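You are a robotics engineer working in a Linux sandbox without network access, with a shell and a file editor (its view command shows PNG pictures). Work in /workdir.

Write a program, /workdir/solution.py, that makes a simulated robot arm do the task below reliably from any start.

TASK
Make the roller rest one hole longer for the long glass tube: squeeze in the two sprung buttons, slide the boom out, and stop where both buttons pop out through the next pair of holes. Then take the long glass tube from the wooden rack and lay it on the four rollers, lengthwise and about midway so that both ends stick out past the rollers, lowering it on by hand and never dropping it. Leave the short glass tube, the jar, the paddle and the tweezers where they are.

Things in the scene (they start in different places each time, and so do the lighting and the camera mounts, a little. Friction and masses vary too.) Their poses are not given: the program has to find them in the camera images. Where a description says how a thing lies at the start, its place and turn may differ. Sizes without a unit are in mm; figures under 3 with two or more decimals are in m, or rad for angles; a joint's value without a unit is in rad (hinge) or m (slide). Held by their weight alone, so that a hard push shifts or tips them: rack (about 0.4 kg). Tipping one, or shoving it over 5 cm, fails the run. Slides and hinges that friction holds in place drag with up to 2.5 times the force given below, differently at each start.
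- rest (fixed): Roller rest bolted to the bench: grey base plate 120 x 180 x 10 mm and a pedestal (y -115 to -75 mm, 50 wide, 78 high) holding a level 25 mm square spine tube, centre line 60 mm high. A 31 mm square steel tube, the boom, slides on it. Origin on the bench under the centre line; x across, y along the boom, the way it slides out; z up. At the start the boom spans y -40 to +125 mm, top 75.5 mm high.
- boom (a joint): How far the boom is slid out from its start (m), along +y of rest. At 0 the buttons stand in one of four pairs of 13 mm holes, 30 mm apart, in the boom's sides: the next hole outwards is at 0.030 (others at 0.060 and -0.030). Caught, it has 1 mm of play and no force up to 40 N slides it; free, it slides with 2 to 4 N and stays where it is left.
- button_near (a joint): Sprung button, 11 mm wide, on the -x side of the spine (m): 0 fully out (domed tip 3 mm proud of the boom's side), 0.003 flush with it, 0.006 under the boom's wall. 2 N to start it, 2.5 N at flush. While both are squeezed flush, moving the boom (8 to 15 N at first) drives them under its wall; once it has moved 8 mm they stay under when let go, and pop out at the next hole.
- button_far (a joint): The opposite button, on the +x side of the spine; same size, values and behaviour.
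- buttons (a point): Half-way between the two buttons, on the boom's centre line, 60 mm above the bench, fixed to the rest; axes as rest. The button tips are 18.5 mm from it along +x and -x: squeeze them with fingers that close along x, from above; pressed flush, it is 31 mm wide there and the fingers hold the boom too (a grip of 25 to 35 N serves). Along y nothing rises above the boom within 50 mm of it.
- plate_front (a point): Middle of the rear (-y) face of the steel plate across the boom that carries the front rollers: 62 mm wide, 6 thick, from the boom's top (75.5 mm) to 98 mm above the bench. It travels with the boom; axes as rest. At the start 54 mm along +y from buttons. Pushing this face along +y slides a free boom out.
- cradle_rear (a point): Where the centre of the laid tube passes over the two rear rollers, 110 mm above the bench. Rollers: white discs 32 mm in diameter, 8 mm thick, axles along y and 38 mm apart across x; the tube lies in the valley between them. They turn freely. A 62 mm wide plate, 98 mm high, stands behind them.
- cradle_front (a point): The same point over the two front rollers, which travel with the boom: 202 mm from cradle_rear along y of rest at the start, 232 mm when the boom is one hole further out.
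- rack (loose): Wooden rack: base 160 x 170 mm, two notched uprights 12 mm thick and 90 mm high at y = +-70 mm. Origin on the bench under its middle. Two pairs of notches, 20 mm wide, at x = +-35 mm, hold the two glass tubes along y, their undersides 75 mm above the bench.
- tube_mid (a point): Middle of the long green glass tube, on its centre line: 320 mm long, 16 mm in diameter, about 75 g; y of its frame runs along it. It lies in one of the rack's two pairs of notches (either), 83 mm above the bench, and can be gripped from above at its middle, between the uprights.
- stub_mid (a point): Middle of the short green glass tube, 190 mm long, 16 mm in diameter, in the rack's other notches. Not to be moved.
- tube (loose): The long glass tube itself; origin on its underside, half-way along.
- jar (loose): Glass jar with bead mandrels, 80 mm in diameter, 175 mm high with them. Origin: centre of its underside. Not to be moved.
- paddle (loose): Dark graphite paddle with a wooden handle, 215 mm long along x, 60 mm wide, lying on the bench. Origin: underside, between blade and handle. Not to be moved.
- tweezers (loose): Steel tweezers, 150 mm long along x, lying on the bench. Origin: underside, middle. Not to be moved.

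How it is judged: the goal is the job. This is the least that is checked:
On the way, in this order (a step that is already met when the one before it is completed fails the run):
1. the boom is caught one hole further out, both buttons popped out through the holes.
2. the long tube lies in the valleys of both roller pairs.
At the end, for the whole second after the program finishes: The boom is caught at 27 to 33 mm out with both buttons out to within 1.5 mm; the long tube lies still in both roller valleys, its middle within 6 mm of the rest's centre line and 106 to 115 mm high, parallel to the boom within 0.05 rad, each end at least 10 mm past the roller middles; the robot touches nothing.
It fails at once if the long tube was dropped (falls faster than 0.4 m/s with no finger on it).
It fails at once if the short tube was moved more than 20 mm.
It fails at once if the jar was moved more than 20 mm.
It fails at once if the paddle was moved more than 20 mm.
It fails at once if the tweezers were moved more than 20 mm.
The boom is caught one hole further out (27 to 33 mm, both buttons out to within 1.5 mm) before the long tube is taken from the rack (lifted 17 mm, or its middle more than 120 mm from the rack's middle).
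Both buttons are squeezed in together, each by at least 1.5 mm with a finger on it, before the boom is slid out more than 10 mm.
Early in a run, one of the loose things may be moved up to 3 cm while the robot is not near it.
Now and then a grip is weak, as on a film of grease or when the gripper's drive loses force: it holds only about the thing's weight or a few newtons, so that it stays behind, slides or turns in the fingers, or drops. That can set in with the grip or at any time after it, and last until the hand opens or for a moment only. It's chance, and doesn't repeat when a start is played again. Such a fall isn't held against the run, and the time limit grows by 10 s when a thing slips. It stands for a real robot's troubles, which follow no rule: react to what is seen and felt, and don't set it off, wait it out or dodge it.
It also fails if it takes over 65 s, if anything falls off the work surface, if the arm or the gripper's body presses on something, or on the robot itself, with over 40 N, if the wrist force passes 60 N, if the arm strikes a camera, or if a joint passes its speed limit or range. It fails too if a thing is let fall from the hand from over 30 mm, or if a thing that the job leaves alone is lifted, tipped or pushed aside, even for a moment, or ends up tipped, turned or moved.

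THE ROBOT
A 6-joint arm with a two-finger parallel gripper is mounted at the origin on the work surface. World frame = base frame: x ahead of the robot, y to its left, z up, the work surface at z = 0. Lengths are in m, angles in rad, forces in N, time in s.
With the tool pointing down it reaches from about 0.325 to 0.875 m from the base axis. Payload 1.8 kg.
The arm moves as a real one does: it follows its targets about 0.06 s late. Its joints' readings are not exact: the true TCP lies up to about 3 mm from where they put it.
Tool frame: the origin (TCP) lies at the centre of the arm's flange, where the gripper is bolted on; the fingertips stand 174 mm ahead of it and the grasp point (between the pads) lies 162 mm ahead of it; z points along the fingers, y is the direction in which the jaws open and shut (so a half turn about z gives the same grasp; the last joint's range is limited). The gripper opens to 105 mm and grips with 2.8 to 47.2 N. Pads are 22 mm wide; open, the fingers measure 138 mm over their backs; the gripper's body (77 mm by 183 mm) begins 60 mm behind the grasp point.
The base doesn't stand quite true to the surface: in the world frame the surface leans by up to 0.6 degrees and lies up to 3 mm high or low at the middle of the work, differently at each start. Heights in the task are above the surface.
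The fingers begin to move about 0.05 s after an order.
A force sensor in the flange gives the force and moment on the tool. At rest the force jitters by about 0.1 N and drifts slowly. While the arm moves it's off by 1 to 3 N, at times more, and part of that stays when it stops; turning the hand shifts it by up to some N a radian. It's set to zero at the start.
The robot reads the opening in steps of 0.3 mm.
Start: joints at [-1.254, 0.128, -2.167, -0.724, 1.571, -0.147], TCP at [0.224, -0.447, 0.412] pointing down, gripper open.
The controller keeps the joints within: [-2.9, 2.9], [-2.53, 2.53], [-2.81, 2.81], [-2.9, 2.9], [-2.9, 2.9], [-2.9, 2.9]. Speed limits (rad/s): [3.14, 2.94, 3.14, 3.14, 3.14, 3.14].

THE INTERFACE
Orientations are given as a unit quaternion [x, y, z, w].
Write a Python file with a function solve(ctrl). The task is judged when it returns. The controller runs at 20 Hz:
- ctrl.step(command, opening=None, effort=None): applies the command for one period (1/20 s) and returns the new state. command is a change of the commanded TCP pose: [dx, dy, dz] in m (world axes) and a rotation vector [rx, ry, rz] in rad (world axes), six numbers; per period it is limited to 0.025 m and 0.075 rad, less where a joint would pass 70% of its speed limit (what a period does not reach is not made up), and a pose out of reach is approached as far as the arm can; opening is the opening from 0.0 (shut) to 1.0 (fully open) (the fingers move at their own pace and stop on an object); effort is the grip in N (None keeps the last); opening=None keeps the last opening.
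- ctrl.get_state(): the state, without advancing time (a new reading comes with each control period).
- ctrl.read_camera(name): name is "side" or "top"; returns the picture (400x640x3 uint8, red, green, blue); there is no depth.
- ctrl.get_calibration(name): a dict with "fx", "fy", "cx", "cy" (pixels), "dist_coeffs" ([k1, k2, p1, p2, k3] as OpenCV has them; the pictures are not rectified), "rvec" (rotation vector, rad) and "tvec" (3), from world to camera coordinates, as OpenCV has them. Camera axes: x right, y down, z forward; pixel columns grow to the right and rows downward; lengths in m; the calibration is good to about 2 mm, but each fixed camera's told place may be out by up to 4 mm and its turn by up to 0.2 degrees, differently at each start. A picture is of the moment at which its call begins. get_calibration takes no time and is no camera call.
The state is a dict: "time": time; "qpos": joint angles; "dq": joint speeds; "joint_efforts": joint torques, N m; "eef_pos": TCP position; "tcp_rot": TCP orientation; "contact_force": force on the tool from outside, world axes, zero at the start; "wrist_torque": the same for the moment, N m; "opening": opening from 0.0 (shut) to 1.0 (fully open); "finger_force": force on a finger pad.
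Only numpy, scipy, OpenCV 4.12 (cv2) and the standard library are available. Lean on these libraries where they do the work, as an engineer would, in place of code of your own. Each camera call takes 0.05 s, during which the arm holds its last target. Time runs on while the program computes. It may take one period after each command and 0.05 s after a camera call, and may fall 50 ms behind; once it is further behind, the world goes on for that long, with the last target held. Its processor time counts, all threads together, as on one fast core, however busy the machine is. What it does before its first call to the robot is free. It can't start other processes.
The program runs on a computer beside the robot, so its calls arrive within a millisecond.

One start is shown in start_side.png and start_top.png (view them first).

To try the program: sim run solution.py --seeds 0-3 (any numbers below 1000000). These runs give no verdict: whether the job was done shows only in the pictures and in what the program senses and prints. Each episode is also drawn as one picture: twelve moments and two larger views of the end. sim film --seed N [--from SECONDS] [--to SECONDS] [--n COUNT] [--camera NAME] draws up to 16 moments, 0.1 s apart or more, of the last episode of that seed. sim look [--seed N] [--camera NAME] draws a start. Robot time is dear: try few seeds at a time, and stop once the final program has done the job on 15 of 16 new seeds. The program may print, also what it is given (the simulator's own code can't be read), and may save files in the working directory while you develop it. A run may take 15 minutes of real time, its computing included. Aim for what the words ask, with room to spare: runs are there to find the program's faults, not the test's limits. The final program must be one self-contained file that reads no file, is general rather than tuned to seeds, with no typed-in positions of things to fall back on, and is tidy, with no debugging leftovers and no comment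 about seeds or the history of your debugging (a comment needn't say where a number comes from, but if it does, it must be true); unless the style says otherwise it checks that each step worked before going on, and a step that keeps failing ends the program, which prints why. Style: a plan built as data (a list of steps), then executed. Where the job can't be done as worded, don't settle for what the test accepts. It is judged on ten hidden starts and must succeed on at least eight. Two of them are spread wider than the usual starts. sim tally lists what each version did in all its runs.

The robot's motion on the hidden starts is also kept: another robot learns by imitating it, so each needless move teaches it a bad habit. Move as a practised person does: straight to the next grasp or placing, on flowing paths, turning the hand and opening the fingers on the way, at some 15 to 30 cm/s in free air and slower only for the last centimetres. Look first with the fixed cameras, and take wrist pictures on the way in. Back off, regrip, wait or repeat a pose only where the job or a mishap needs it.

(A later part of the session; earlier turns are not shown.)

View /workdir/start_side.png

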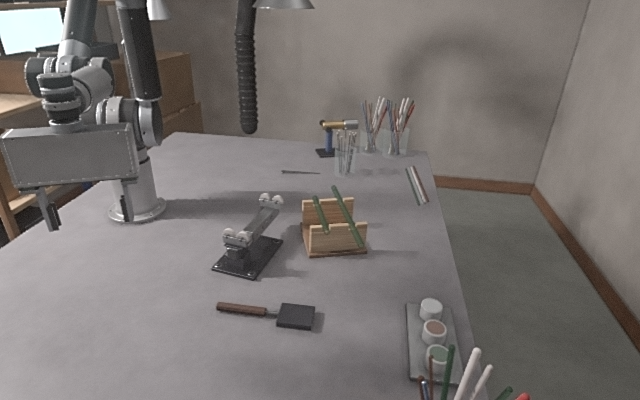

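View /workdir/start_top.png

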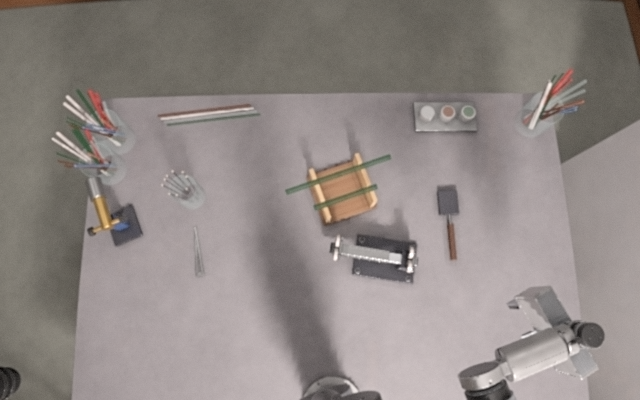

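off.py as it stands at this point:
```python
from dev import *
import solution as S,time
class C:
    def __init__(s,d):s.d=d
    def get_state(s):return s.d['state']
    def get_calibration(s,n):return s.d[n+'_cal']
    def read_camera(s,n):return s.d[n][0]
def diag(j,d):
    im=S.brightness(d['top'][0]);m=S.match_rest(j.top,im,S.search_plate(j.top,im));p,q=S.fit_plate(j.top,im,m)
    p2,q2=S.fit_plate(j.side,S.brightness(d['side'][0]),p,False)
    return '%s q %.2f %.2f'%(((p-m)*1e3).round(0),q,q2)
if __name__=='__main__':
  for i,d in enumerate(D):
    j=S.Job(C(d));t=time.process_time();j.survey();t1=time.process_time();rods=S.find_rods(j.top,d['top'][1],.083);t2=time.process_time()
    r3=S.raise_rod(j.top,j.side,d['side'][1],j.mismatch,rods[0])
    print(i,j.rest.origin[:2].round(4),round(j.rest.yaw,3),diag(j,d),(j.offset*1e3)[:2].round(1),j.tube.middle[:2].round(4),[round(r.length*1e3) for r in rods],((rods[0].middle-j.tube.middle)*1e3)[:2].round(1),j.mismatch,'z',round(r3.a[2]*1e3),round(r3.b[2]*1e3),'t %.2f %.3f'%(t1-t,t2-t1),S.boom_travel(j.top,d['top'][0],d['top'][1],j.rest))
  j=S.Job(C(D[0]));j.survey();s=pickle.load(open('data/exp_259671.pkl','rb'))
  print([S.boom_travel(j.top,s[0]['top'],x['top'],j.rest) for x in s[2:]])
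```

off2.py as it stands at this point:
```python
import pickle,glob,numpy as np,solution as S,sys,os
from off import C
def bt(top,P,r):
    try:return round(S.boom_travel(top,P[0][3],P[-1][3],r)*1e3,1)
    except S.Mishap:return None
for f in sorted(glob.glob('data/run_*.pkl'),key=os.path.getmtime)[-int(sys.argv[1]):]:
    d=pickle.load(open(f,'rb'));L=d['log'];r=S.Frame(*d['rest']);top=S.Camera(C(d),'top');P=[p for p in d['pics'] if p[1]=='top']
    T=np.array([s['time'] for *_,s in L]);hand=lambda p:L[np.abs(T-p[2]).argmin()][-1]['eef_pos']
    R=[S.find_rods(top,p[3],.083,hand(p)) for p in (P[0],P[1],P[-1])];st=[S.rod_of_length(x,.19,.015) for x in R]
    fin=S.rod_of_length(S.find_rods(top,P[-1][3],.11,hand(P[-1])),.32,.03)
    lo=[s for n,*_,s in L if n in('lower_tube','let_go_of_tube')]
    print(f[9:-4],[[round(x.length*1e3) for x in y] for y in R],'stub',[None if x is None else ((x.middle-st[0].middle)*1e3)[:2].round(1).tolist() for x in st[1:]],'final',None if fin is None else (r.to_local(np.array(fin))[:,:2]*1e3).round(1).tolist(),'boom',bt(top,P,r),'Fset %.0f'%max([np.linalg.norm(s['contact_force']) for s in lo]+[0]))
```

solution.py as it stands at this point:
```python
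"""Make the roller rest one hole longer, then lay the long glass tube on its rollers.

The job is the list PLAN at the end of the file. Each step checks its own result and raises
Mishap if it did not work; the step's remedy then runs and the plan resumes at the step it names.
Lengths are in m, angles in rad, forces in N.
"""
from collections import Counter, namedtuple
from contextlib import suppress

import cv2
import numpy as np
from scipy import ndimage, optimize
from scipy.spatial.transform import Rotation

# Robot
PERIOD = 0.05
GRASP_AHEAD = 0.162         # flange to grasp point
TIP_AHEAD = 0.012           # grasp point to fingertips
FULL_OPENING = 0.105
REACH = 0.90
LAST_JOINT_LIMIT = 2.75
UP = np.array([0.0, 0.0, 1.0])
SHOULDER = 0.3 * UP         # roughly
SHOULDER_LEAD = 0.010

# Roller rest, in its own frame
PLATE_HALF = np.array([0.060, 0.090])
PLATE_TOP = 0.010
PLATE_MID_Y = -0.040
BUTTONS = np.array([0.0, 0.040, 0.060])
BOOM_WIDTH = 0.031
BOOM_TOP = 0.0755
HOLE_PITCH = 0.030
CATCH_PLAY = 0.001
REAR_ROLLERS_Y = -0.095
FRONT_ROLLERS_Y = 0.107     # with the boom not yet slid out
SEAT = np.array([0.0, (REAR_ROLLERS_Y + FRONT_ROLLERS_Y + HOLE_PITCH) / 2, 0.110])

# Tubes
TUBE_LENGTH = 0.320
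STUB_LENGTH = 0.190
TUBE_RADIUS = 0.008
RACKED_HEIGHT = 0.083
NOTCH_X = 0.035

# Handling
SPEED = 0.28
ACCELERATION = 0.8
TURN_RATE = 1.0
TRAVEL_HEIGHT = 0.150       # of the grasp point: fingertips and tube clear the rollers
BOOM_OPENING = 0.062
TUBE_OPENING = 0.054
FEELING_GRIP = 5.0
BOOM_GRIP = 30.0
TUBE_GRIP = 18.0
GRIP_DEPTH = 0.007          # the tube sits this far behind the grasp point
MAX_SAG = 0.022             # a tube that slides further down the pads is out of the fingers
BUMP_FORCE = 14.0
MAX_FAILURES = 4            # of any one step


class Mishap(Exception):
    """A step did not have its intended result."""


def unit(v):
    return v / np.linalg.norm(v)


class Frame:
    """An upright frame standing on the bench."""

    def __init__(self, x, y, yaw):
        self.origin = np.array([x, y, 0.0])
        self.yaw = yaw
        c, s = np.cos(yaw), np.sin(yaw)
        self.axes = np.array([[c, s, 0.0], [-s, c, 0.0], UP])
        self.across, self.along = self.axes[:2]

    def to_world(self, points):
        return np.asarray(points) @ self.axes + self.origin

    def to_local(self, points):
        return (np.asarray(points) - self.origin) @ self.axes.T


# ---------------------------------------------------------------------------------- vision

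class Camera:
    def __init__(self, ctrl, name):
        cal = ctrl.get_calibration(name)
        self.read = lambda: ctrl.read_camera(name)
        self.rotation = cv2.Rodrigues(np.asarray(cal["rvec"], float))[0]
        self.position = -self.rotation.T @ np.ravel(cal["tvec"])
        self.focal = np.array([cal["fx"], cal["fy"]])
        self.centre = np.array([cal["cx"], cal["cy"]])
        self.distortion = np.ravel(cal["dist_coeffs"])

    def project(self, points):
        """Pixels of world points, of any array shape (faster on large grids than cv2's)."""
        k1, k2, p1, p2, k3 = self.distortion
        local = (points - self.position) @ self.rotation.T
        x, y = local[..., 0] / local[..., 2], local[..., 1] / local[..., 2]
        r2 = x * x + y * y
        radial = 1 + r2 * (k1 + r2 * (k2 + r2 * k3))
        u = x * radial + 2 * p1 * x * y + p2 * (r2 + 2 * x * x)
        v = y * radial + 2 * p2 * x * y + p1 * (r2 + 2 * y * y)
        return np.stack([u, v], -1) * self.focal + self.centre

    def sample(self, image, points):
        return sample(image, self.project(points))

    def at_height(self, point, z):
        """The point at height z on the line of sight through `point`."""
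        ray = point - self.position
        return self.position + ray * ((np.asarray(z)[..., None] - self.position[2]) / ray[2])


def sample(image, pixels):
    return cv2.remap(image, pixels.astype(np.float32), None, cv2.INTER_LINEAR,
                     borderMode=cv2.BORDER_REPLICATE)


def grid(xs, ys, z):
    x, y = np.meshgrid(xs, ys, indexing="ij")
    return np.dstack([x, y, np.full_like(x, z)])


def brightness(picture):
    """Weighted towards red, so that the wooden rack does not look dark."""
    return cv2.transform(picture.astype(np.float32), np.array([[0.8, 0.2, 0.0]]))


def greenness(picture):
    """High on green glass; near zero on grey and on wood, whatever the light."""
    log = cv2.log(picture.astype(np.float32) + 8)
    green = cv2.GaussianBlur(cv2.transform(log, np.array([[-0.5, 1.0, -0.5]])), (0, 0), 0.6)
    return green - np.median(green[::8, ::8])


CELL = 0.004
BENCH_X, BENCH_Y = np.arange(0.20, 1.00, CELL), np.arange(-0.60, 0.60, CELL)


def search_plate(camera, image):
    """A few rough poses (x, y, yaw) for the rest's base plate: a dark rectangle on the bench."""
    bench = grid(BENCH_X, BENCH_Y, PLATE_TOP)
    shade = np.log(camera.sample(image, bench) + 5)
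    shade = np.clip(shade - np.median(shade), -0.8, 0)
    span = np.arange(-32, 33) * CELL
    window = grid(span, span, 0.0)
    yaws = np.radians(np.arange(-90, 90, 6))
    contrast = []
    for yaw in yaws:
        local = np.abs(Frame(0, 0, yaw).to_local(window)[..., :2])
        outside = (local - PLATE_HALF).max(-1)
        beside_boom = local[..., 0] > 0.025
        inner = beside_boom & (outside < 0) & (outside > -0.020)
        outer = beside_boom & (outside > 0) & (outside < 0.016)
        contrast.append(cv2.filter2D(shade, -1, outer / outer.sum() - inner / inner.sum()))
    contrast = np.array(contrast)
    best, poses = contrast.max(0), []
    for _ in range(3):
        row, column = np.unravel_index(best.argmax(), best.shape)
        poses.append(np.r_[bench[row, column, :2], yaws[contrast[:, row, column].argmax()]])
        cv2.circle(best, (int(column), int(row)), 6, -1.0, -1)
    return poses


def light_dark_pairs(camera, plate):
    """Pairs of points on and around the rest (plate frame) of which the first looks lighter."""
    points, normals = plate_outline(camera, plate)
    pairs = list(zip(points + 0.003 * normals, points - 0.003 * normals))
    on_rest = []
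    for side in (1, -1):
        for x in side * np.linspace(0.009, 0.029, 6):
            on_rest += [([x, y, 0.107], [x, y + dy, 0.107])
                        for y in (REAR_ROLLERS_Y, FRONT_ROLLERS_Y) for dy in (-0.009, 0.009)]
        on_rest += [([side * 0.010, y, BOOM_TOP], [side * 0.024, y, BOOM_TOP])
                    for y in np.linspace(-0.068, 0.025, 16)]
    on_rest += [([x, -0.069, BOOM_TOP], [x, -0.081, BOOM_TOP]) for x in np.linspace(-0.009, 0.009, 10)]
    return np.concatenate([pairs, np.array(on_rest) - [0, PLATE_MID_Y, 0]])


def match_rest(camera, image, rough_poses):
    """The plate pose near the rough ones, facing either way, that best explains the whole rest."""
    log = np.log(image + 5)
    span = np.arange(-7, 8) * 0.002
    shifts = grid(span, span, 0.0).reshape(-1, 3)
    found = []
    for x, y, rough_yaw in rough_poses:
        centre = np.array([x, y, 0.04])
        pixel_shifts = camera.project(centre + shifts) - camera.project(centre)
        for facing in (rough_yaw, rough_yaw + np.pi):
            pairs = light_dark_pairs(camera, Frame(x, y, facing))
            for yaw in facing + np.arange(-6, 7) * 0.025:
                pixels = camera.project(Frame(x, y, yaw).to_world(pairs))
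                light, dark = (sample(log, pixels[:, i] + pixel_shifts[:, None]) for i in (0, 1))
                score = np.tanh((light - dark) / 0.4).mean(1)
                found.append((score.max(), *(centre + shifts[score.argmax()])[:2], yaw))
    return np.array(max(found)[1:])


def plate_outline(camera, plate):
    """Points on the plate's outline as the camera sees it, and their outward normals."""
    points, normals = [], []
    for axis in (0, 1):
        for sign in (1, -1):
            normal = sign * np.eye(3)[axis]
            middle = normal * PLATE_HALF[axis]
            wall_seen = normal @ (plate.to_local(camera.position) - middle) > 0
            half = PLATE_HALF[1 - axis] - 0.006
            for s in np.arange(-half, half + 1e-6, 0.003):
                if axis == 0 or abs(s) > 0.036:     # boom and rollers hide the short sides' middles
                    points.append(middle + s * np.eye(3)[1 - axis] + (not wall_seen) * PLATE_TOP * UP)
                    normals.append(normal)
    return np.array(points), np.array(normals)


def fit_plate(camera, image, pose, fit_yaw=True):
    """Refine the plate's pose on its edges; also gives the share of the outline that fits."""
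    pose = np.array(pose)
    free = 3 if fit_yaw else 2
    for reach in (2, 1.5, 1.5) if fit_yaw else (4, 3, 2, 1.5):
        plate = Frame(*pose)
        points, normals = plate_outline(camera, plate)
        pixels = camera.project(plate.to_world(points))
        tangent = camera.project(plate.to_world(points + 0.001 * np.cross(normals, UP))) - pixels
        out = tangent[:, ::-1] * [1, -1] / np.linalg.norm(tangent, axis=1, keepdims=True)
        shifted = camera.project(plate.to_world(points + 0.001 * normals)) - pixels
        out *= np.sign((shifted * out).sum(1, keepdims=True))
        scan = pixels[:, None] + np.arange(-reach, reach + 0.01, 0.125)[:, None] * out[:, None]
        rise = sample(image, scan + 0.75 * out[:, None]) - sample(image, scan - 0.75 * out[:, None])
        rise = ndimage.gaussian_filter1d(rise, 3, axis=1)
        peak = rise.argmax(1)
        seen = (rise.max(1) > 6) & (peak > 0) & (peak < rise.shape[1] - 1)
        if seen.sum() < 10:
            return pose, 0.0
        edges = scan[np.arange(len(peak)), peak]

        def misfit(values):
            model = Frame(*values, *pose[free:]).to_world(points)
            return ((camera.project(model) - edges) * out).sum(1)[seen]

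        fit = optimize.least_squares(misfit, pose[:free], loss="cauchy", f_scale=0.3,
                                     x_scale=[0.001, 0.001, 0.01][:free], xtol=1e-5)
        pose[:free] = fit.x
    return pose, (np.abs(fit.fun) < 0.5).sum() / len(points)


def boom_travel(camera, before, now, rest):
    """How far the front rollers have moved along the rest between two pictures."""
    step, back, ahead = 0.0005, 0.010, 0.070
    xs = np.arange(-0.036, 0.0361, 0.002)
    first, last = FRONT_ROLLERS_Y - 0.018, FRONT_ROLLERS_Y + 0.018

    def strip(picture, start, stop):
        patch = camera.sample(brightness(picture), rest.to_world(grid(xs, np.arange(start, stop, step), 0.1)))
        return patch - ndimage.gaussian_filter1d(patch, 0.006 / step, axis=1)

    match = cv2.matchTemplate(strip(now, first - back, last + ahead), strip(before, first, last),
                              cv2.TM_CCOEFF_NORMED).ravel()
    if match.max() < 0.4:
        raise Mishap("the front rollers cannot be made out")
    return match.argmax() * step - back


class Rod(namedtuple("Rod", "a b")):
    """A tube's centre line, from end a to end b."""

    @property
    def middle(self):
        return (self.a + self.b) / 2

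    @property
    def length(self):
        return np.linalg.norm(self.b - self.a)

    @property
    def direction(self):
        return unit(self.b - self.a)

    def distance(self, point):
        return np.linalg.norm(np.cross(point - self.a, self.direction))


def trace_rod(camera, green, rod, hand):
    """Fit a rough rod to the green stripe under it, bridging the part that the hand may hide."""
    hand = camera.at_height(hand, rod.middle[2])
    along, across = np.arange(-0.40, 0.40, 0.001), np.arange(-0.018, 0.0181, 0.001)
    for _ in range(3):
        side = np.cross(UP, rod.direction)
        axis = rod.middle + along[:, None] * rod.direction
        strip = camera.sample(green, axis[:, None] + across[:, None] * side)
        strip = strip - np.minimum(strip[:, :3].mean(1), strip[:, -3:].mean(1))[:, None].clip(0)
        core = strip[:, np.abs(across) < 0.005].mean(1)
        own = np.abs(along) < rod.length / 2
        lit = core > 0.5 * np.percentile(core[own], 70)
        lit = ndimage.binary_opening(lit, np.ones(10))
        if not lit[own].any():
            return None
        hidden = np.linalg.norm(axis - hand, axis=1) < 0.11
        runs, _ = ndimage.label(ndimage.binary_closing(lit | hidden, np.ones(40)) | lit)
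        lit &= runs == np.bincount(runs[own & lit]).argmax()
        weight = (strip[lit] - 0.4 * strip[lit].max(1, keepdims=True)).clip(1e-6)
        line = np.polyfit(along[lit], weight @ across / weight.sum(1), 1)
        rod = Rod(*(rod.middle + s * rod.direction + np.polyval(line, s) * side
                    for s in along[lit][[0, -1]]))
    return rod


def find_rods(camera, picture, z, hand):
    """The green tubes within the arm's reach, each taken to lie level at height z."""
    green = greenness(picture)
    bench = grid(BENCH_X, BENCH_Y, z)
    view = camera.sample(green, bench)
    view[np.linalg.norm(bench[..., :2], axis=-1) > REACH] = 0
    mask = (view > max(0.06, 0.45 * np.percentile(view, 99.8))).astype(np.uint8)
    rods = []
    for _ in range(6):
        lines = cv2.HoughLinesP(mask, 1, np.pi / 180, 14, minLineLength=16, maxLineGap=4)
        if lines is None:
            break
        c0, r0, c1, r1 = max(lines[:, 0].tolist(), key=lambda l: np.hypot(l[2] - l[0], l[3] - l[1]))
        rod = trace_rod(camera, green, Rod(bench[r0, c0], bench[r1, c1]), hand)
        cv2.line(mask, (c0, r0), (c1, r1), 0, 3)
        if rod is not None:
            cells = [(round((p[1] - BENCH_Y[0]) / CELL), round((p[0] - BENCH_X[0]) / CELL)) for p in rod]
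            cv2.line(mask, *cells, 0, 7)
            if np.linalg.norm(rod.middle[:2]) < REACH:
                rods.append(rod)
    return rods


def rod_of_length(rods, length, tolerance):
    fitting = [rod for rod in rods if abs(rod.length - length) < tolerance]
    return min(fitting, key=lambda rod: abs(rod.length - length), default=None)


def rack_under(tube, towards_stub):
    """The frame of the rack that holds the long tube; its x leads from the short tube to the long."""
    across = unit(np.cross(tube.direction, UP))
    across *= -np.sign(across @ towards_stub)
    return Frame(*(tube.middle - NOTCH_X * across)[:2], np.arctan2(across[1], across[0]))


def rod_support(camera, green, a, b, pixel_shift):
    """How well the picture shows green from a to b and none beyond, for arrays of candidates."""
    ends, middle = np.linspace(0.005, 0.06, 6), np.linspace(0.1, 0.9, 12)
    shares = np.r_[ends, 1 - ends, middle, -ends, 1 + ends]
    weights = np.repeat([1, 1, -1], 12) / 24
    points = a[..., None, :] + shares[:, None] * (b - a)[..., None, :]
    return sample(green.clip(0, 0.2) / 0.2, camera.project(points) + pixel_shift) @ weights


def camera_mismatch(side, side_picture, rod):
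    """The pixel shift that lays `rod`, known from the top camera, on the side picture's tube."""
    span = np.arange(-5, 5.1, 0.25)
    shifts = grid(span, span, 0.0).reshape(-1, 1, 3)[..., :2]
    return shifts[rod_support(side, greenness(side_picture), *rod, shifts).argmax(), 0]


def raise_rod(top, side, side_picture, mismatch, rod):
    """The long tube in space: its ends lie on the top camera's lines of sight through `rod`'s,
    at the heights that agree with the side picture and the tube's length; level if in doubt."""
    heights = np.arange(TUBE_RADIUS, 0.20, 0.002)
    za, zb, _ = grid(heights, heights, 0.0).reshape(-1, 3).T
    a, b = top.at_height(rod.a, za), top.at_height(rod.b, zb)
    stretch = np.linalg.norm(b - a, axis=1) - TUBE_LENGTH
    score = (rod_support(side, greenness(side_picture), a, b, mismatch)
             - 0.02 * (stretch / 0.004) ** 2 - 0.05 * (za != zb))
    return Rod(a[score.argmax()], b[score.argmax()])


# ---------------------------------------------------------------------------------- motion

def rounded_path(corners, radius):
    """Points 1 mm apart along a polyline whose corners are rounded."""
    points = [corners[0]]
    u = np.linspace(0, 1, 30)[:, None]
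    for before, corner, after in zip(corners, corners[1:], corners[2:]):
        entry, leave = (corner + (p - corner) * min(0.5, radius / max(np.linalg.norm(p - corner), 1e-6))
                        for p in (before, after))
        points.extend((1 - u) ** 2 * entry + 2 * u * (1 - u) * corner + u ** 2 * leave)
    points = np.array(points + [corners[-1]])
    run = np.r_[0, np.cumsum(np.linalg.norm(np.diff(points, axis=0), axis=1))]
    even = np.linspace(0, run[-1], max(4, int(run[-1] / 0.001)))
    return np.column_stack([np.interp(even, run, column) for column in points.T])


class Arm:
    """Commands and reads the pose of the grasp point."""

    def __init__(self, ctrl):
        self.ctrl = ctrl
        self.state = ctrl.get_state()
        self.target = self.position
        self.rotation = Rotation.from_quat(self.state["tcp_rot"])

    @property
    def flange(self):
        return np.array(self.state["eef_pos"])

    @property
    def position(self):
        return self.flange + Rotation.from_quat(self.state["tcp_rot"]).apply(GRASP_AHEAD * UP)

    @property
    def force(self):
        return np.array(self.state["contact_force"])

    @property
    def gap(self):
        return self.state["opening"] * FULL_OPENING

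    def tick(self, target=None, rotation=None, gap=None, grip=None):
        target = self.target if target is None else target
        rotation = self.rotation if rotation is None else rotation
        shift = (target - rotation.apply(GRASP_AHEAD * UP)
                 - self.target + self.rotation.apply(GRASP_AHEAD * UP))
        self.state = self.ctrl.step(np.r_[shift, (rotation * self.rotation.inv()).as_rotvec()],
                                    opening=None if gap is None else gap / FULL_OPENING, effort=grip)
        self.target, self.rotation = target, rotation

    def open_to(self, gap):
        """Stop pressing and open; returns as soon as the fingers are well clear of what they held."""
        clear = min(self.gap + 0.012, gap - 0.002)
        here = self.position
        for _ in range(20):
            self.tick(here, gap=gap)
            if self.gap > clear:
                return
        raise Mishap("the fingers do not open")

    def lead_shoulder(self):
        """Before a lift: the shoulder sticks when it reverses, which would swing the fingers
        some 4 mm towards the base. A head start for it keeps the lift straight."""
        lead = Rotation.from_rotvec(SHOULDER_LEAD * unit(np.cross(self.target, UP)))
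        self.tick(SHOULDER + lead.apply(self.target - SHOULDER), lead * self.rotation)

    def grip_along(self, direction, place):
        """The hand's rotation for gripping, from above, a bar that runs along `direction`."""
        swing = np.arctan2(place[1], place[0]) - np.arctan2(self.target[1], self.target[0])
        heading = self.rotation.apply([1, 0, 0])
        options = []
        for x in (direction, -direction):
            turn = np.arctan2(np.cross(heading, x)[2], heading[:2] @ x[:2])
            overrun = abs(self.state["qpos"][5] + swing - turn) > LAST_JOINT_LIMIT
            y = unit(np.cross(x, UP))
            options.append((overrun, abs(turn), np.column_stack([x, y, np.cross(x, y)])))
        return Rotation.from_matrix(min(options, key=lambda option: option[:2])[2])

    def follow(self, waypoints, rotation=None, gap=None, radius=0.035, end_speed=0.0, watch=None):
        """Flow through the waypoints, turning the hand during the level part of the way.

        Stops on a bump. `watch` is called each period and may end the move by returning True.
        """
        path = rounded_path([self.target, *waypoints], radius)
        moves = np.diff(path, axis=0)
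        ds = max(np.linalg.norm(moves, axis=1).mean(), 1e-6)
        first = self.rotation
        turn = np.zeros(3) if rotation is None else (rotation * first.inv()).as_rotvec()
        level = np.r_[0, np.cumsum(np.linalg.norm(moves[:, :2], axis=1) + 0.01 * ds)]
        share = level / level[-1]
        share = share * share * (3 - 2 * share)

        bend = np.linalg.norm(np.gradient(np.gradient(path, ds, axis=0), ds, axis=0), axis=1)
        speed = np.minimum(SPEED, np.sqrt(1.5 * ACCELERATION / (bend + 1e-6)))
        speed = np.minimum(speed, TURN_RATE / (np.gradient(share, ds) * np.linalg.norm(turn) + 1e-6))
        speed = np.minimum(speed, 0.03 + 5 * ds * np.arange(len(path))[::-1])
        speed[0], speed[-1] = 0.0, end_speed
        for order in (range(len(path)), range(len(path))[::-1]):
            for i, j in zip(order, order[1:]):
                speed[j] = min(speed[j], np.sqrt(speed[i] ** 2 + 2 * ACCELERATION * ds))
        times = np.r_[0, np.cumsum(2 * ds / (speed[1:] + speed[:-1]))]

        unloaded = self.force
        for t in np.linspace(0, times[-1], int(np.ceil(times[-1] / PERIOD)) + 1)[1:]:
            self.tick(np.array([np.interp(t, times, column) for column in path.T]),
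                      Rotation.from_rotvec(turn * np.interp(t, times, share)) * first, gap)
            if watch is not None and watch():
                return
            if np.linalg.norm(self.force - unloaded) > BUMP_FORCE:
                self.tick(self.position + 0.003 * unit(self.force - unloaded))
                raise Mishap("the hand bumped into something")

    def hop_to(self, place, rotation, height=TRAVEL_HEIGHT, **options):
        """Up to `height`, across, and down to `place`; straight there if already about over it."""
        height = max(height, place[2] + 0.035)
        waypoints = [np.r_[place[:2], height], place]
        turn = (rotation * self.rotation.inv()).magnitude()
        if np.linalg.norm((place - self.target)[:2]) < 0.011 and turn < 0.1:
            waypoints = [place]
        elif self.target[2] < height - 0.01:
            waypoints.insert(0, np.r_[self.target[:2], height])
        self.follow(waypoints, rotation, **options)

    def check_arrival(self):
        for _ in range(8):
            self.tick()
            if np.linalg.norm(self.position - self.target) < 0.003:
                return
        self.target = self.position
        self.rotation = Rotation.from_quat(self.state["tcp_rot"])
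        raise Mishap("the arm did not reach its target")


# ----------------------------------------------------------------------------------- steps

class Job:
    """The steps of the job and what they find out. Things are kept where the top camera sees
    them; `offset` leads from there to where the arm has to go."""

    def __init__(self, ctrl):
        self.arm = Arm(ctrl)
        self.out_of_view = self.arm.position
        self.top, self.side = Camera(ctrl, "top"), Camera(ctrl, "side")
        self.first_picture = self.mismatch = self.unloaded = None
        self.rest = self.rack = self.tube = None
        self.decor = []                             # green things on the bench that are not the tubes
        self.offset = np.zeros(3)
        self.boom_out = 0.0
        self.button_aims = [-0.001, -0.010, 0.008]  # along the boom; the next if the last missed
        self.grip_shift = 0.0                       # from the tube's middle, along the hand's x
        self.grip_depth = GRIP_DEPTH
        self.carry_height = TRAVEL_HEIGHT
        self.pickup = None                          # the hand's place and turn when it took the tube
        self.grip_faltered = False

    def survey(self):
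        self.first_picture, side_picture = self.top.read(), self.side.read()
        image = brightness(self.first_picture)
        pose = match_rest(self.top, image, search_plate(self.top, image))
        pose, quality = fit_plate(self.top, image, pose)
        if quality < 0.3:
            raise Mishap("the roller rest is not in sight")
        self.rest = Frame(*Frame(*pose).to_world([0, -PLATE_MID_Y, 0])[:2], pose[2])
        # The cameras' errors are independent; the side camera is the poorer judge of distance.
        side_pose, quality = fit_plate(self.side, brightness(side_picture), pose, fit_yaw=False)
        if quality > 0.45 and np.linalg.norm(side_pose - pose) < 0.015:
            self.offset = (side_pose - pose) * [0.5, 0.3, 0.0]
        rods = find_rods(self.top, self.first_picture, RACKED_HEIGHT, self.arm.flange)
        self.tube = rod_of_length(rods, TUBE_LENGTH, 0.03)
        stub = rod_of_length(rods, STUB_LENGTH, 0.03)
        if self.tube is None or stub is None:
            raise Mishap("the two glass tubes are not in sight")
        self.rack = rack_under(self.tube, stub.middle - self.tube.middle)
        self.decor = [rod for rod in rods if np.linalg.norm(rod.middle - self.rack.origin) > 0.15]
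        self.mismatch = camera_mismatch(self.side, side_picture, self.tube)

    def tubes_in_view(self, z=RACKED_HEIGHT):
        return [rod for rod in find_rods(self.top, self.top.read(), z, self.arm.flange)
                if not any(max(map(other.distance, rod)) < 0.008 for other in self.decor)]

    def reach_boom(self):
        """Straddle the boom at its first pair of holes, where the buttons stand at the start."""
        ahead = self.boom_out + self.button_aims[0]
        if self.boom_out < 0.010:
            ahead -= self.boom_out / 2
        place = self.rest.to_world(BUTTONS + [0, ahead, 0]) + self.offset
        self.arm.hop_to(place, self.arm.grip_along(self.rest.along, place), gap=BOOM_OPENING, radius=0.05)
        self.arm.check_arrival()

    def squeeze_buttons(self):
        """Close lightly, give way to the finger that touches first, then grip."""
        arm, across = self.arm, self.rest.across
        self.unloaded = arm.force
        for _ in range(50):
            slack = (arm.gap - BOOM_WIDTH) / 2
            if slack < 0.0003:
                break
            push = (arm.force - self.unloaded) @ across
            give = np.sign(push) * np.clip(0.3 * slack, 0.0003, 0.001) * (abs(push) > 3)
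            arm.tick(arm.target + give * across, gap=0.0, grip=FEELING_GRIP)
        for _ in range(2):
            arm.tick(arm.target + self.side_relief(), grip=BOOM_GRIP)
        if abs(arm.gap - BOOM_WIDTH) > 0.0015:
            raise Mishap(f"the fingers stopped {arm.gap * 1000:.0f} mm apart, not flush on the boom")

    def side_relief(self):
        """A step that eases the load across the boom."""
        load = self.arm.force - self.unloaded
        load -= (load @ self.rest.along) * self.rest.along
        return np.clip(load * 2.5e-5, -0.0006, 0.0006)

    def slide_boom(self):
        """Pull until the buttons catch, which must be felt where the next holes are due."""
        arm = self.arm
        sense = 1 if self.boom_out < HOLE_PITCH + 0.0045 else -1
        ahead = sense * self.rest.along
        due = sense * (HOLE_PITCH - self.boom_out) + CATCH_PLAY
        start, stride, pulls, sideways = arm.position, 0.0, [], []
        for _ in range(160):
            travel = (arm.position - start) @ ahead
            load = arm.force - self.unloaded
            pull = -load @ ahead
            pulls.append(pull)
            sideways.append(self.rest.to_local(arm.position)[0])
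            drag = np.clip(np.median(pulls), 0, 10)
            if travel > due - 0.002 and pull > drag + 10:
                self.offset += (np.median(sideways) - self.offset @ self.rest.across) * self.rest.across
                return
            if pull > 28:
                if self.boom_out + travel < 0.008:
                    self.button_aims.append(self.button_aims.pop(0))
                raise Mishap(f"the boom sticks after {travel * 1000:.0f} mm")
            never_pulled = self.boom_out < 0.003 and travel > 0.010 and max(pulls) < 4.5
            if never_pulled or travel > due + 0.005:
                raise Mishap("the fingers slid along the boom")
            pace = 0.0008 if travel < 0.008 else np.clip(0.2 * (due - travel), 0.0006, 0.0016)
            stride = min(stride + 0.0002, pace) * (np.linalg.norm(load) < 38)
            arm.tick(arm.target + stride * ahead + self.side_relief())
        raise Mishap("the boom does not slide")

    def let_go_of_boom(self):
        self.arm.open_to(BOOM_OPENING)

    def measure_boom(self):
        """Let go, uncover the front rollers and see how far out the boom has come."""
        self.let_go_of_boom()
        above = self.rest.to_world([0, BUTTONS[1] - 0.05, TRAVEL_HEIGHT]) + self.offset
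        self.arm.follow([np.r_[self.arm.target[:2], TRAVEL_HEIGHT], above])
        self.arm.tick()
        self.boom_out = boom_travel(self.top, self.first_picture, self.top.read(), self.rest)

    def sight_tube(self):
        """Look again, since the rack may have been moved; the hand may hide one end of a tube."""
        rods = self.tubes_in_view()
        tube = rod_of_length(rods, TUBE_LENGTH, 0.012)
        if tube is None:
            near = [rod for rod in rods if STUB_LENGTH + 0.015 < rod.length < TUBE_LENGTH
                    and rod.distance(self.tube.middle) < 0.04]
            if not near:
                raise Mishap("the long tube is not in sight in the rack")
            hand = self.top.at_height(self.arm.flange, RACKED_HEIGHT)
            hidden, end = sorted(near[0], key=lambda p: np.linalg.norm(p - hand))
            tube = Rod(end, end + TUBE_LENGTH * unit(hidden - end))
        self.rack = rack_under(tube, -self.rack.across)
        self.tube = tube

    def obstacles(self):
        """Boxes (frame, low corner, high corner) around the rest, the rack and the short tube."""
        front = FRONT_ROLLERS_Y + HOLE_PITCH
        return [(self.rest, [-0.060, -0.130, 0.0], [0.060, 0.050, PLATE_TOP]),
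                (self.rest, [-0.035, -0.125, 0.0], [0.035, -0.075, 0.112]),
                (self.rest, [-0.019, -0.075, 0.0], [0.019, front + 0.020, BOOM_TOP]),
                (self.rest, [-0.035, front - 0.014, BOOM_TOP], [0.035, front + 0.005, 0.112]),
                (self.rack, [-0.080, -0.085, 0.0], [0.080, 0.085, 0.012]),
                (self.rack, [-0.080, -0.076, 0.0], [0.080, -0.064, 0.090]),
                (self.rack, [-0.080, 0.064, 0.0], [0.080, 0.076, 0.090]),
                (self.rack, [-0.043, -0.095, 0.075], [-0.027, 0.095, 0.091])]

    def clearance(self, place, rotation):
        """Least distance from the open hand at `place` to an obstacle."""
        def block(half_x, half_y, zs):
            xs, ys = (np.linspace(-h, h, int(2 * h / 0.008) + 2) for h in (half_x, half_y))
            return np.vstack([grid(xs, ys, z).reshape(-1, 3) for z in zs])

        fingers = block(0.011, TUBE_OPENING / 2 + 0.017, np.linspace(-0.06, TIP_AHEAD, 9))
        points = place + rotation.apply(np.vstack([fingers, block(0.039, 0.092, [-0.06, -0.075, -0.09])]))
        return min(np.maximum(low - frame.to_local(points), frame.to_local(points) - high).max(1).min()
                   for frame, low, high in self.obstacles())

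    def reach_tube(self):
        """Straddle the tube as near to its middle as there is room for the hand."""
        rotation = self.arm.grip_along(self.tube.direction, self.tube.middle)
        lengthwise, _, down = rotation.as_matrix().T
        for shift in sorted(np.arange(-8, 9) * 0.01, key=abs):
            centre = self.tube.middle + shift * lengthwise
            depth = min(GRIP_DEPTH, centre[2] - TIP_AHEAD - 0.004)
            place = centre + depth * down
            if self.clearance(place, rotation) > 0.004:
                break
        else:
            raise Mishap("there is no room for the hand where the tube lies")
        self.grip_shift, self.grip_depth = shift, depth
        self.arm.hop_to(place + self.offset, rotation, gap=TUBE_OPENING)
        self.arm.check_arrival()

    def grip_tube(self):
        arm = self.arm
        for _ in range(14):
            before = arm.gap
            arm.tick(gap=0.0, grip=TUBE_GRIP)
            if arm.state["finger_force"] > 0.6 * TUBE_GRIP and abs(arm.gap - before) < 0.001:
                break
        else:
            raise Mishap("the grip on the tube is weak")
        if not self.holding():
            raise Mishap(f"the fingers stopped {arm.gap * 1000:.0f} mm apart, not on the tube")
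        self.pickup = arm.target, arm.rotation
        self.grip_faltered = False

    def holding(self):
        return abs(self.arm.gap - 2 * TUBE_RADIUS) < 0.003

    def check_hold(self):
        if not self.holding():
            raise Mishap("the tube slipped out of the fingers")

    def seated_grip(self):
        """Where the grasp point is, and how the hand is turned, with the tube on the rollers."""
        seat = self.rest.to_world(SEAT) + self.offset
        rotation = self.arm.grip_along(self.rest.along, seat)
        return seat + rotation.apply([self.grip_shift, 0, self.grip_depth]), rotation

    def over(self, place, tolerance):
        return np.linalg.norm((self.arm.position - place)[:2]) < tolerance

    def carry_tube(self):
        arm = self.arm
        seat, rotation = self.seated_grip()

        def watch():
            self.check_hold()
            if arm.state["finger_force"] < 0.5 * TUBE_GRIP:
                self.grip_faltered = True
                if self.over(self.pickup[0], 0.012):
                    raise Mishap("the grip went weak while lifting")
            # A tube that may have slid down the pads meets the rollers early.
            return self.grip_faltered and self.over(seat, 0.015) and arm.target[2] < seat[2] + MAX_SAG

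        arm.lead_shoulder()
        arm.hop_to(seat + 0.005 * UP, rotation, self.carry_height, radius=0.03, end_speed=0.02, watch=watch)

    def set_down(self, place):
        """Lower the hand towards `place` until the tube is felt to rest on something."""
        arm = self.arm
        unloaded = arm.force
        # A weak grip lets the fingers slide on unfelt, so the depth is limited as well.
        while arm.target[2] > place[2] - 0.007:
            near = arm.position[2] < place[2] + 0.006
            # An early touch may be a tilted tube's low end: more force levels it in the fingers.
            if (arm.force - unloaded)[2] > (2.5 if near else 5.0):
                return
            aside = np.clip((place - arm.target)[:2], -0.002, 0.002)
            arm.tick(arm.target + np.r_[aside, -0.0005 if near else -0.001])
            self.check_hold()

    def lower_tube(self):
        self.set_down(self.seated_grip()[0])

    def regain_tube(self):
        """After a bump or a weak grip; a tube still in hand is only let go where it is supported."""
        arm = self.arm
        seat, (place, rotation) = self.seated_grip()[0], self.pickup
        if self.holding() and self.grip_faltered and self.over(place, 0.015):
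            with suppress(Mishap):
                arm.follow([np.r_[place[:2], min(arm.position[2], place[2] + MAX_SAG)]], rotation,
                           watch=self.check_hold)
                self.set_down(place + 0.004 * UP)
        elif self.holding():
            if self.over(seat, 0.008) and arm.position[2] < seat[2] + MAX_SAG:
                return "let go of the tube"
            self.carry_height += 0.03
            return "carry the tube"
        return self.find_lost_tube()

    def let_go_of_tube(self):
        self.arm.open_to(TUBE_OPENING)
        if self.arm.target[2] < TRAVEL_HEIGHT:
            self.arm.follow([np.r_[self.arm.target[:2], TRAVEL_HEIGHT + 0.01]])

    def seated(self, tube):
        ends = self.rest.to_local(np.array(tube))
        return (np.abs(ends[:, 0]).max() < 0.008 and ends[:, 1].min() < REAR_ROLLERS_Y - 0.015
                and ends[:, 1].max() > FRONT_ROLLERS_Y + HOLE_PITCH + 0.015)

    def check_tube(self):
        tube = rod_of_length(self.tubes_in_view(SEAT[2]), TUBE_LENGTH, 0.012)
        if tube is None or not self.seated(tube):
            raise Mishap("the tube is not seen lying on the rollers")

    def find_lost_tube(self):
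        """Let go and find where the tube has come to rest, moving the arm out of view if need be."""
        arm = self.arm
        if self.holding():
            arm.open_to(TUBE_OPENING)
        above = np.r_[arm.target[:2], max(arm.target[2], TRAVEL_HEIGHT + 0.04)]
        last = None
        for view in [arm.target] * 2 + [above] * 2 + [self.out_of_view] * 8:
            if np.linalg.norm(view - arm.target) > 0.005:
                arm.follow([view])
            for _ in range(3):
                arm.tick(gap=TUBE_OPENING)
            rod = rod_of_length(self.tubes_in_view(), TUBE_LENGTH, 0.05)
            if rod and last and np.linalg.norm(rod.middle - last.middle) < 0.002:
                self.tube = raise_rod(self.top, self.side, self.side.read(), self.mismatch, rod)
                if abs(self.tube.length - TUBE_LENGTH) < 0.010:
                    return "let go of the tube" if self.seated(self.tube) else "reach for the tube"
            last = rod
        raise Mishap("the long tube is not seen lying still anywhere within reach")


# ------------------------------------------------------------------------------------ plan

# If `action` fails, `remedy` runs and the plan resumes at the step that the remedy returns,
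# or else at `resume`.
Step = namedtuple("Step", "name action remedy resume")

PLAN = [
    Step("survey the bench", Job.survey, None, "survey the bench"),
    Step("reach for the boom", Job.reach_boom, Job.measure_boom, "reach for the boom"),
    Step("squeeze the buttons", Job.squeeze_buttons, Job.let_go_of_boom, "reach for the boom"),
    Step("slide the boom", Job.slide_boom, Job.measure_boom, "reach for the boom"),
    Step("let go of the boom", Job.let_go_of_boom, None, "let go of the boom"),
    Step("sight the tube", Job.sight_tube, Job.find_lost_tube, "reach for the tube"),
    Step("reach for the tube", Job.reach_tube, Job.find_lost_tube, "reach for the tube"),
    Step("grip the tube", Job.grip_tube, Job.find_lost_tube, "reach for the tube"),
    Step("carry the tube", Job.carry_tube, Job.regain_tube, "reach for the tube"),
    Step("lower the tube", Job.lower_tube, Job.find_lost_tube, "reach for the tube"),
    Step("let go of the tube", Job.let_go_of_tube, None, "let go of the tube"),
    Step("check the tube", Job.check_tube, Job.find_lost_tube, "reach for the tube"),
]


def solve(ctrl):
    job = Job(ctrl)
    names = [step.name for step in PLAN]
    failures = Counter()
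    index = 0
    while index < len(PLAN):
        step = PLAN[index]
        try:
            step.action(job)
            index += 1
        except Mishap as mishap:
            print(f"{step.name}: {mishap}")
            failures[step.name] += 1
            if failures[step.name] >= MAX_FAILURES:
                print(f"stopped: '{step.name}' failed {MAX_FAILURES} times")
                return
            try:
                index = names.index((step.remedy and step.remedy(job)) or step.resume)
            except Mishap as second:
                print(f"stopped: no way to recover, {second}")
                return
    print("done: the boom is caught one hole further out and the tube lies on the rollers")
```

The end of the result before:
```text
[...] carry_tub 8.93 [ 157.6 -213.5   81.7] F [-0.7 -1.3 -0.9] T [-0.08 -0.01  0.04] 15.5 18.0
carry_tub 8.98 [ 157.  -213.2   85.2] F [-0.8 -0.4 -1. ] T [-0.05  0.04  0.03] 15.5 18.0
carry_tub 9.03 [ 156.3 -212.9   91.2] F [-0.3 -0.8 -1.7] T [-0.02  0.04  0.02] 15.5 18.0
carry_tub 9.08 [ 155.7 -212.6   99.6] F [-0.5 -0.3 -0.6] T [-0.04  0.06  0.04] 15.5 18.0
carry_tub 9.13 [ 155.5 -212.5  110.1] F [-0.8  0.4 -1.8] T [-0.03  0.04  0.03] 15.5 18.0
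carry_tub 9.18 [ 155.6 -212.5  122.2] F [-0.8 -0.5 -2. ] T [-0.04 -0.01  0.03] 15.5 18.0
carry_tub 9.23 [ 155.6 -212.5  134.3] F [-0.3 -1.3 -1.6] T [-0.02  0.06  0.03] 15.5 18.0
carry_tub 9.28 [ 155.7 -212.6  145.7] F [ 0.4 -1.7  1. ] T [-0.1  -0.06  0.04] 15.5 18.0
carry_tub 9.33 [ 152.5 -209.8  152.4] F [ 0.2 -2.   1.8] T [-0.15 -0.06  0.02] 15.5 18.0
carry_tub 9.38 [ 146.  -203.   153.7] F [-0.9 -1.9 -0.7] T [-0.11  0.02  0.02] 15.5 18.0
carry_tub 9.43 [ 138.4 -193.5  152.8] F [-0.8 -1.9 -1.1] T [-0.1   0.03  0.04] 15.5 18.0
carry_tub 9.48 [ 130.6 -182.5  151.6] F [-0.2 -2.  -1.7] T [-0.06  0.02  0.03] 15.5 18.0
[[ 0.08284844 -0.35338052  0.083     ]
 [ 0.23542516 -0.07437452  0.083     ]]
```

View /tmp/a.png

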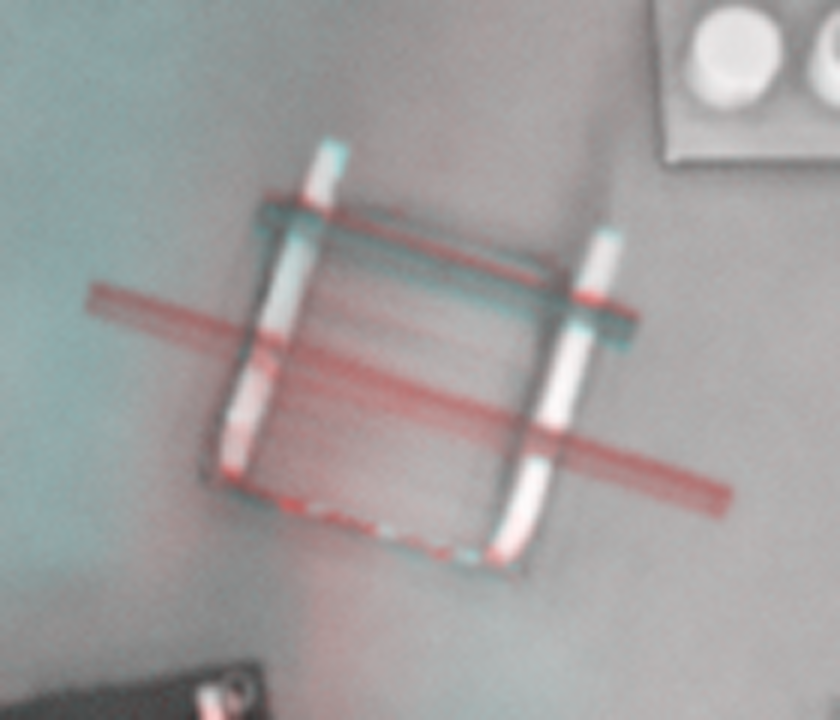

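```bash
cd /workdir; python3 - <<'E'
s=open('solution.py').read()
def rep(a,b):
    global s
    assert s.count(a)==1,(a,s.count(a)); s=s.replace(a,b)
a=s.index('    contrast = []\n');b=s.index('    best, poses =')
s=s[:a]+'''    contrast = []
    for yaw in yaws:
        local = Frame(0, 0, yaw).to_local(window)[..., :2]
        outside = (np.abs(local) - PLATE_HALF).max(-1)
        beside_boom = local[..., 0] > 0.025
        inner = beside_boom & (outside < 0) & (outside > -0.020)
        outer = beside_boom & (outside > 0) & (outside < 0.016)
        half = outer / outer.sum() - inner / inner.sum()
        contrast.append(np.minimum(cv2.filter2D(shade, -1, half), cv2.filter2D(shade, -1, half[::-1, ::-1])))
    contrast = np.array(contrast) * (np.linalg.norm(bench[..., :2], axis=-1) < REACH - PLATE_HALF[0])
'''+s[b:]
rep('''    """The plate pose near the rough ones, facing either way, that best explains the whole rest."""''',
'''    """The plate pose near the rough ones, facing either way, that best explains the whole rest,
    and its score (1 is perfect)."""''')
rep("    return np.array(max(found)[1:])\n","    score, *pose = max(found)\n    return pose, score\n")
rep("pose = match_rest(","pose, score = match_rest(")
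rep("if quality < 0.3:","if score < 0.3 or quality < 0.3:")
rep('''def find_rods(camera, picture, z, hand):
    """The green tubes within the arm's reach, each taken to lie level at height z."""
    green = greenness(picture)
    bench = grid(BENCH_X, BENCH_Y, z)
''','''def find_rods(camera, picture, hand, ignore=()):
    """The green tubes within the arm's reach, each taken to lie level at the rack's height."""
    green = greenness(picture)
    for rod in ignore:
        cv2.line(green, *camera.project(np.array(rod)).round().astype(int).tolist(), 0.0, 8)
    bench = grid(BENCH_X, BENCH_Y, RACKED_HEIGHT)
''')
rep("self.first_picture, RACKED_HEIGHT, self.arm.flange)","self.first_picture, self.arm.flange)")
a=s.index('\n    def tubes_in_view');b=s.index('\n    def reach_boom')
s=s[:a]+s[b:]
rep("rods = self.tubes_in_view()","rods = find_rods(self.top, self.top.read(), self.arm.flange, self.decor)")
rep('''def rack_under(''','''def lies_on_rollers(camera, picture, rest):
    """Whether green glass shows on the rest's centre line from each roller pair well outwards."""
    green = greenness(picture)
    xs = np.arange(-0.014, 0.0141, 0.001)
    for roller, outwards in ((REAR_ROLLERS_Y, -1), (FRONT_ROLLERS_Y + HOLE_PITCH, 1)):
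        for stretch in (np.linspace(-0.004, 0.004, 5), np.linspace(0.010, 0.018, 5)):
            profile = camera.sample(green, rest.to_world(grid(xs, roller + outwards * stretch, SEAT[2]))).mean(1)
            stripe = profile - profile.min()
            if stripe.max() < 0.05 or abs(xs[stripe > stripe.max() / 2].mean()) > 0.006:
                return False
    return True


def rack_under(''')
a=s.index('    def seated(self');b=s.index('    def find_lost_tube')
s=s[:a]+'''    def check_tube(self):
        if not lies_on_rollers(self.top, self.top.read(), self.rest):
            raise Mishap("the tube is not seen lying on the rollers")

'''+s[b:]
rep('''        last = None
''','''        stub = Rod(*self.rack.to_world([[-NOTCH_X, end * STUB_LENGTH / 2, RACKED_HEIGHT] for end in (-1, 1)]))
        last = None
''')
rep('''            rod = rod_of_length(self.tubes_in_view(), TUBE_LENGTH, 0.05)
''','''            picture = self.top.read()
            if lies_on_rollers(self.top, picture, self.rest):
                return "let go of the tube"
            rod = rod_of_length(find_rods(self.top, picture, arm.flange, [stub, *self.decor]), TUBE_LENGTH, 0.05)
''')
rep('''return "let go of the tube" if self.seated(self.tube) else "reach for the tube"''','''return "reach for the tube"''')
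a=s.index('    def grip_tube');b=s.index('        self.pickup = arm.target')
s=s[:a]+'''    def grip_tube(self):
        """Close, gently at the end so as not to jolt the rack, until the grip is firm."""
        arm = self.arm
        for gap in np.r_[0.030, 0.030, np.arange(0.030, 0.014, -0.002), np.zeros(8)]:
            arm.tick(gap=gap, grip=TUBE_GRIP)
            if gap == 0 and self.holding() and arm.state["finger_force"] > 0.8 * TUBE_GRIP:
                break
        else:
            raise Mishap(f"no firm grip on the tube, the fingers are {arm.gap * 1000:.0f} mm apart")
'''+s[b:]
open('solution.py','w').write(s)
E
cat > off3.py <<'E'
import pickle,glob,numpy as np,solution as S,time,cv2
from off import C,D
sets=[(str(i),d,None) for i,d in enumerate(D)]
for f in glob.glob('data/run_*.pkl'):
    d=pickle.load(open(f,'rb'));P=[p for p in d['pics'] if p[1]=='top']
    d.update(state=D[0]['state'],top=[P[0][3]],side=[d['pics'][1][3]]);sets.append((f[9:-4],d,P))
for name,d,P in sets[16:]+sets[:1]:
    j=S.Job(C(d));t=time.process_time();j.survey();t=time.process_time()-t
    im=S.brightness(d['top'][0]);c=S.search_plate(j.top,im);sc=[S.match_rest(j.top,im,[x])[1] for x in c]
    q=S.fit_plate(j.top,im,S.match_rest(j.top,im,c)[0])[1]
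    print(name.rjust(7),j.rest.origin[:2].round(3),'%.3f'%j.rest.yaw,'scores',np.round(sc,2),'q %.2f t %.2f'%(q,t),'d',None if P is None else ((np.array(d['rest'])-[*j.rest.origin[:2],j.rest.yaw])*1e3).round(1),None if P is None else [(p[0][:5],int(S.lies_on_rollers(j.top,p[3],j.rest))) for p in P if p[0] in('check_tube','survey','sight_tube')])
E
python3 off3.py; sed -i 's/S.find_rods(top,p\[3\],.083,hand(p))/S.find_rods(top,p[3],hand(p))/; s/fin=S.rod_of_length(S.find_rods(top,P\[-1\]\[3\],.11,hand(P\[-1\])),.32,.03)/fin=S.rod_of_length(R[2],.328,.03);fin=fin and [top.at_height(p,.11) for p in fin]/' off2.py
```

```text
 228734 [0.452 0.123] -0.002 scores [0.68 0.37 0.34] q 0.57 t 0.94 d [0. 0. 0.] [('surve', 0), ('sight', 0), ('check', 1)]
 201172 [0.513 0.102] -0.117 scores [0.81 0.48 0.5 ] q 0.82 t 0.94 d [0. 0. 0.] [('surve', 0), ('sight', 0), ('check', 1)]
  35706 [ 0.499 -0.049] -0.207 scores [0.74 0.46 0.45] q 0.59 t 0.90 d [0. 0. 0.] [('surve', 0), ('sight', 0), ('check', 1)]
 720385 [0.491 0.031] -0.098 scores [0.86 0.53 0.52] q 0.78 t 0.91 d [-0.  0.  0.] [('surve', 0), ('sight', 0), ('check', 1)]
 446391 [ 0.566 -0.148] 0.120 scores [0.72 0.72 0.51] q 0.83 t 0.93 d [-0.   0.   0.4] [('surve', 0), ('sight', 0), ('check', 1)]
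 305392 [ 0.48  -0.085] 0.012 scores [0.77 0.48 0.51] q 0.86 t 0.94 d [0. 0. 0.] [('surve', 0), ('sight', 0), ('check', 1)]
  18070 [0.431 0.051] -0.050 scores [0.77 0.51 0.43] q 0.76 t 0.93 d [0. 0. 0.] [('surve', 0), ('sight', 0), ('check', 1)]
 608707 [0.458 0.129] 0.130 scores [0.79 0.5  0.43] q 0.69 t 0.96 d [0. 0. 0.] [('surve', 0), ('sight', 0), ('check', 1)]
  38141 [ 0.546 -0.106] 0.159 scores [0.6  0.86 0.55] q 0.92 t 0.95 d [0. 0. 0.] [('surve', 0), ('sight', 0), ('check', 1)]
 186766 [ 0.423 -0.074] -0.202 scores [0.69 0.43 0.4 ] q 0.83 t 0.86 d [0. 0. 0.] [('surve', 0), ('sight', 0), ('check', 1)]
 575915 [0.523 0.18 ] -0.143 scores [0.81 0.54 0.51] q 0.81 t 0.79 d [0. 0. 0.] [('surve', 0), ('sight', 0), ('check', 0), ('check', 0)]
  50527 [ 0.416 -0.151] -0.169 scores [0.65 0.43 0.33] q 0.59 t 0.76 d [0. 0. 0.] [('surve', 0), ('sight', 0), ('check', 1)]
 184746 [0.466 0.163] -0.205 scores [0.72 0.45 0.46] q 0.69 t 0.83 d [0. 0. 0.] [('surve', 0), ('sight', 0), ('check', 1)]
 154191 [ 0.491 -0.03 ] 0.047 scores [0.77 0.48 0.46] q 0.74 t 0.94 d [0. 0. 0.] [('surve', 0), ('sight', 0), ('check', 1)]
 263338 [0.428 0.024] -0.084 scores [0.71 0.44 0.44] q 0.81 t 0.93 d [ 0.  -0.1 -0.1] [('surve', 0), ('sight', 0), ('check', 1)]
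 124835 [0.519 0.096] 0.102 scores [0.8  0.49 0.48] q 0.94 t 0.77 d [0. 0. 0.] [('surve', 0), ('sight', 0), ('check', 1)]
 286996 [ 0.495 -0.101] 0.035 scores [0.72 0.47 0.4 ] q 0.77 t 0.81 d [0. 0. 0.] [('surve', 0), ('sight', 0), ('check', 1)]
 478877 [0.503 0.142] 0.190 scores [0.66 0.4  0.41] q 0.57 t 0.87 d [0. 0. 0.] [('surve', 0), ('sight', 0), ('check', 1)]
  96619 [ 0.459 -0.022] -0.156 scores [0.69 0.41 0.4 ] q 0.66 t 0.84 d [ 542.7 -299.7  159.5] [('surve', 0)]
 690910 [0.454 0.048] -0.177 scores [0.79 0.44 0.5 ] q 0.72 t 0.91 d [0. 0. 0.] [('surve', 0), ('sight', 0), ('check', 1)]
  23709 [ 0.443 -0.086] -0.017 scores [0.85 0.54 0.55] q 0.91 t 0.92 d [0. 0. 0.] [('surve', 0), ('sight', 0), ('check', 1)]
 281054 [0.468 0.064] 0.159 scores [0.75 0.4  0.45] q 0.72 t 0.94 d [ 0.  -0.  -0.3] [('surve', 0), ('sight', 0), ('check', 1)]
 161924 [ 0.49  -0.077] -0.182 scores [0.69 0.42 0.36] q 0.61 t 0.94 d [0. 0. 0.] [('surve', 0), ('sight', 0), ('check', 1)]
 259671 [ 0.453 -0.033] -0.213 scores [0.76 0.49 0.42] q 0.74 t 0.84 d [0. 0. 0.] [('surve', 0), ('sight', 0)]
      0 [ 0.453 -0.033] -0.213 scores [0.76 0.49 0.42] q 0.74 t 0.88 d None None
```

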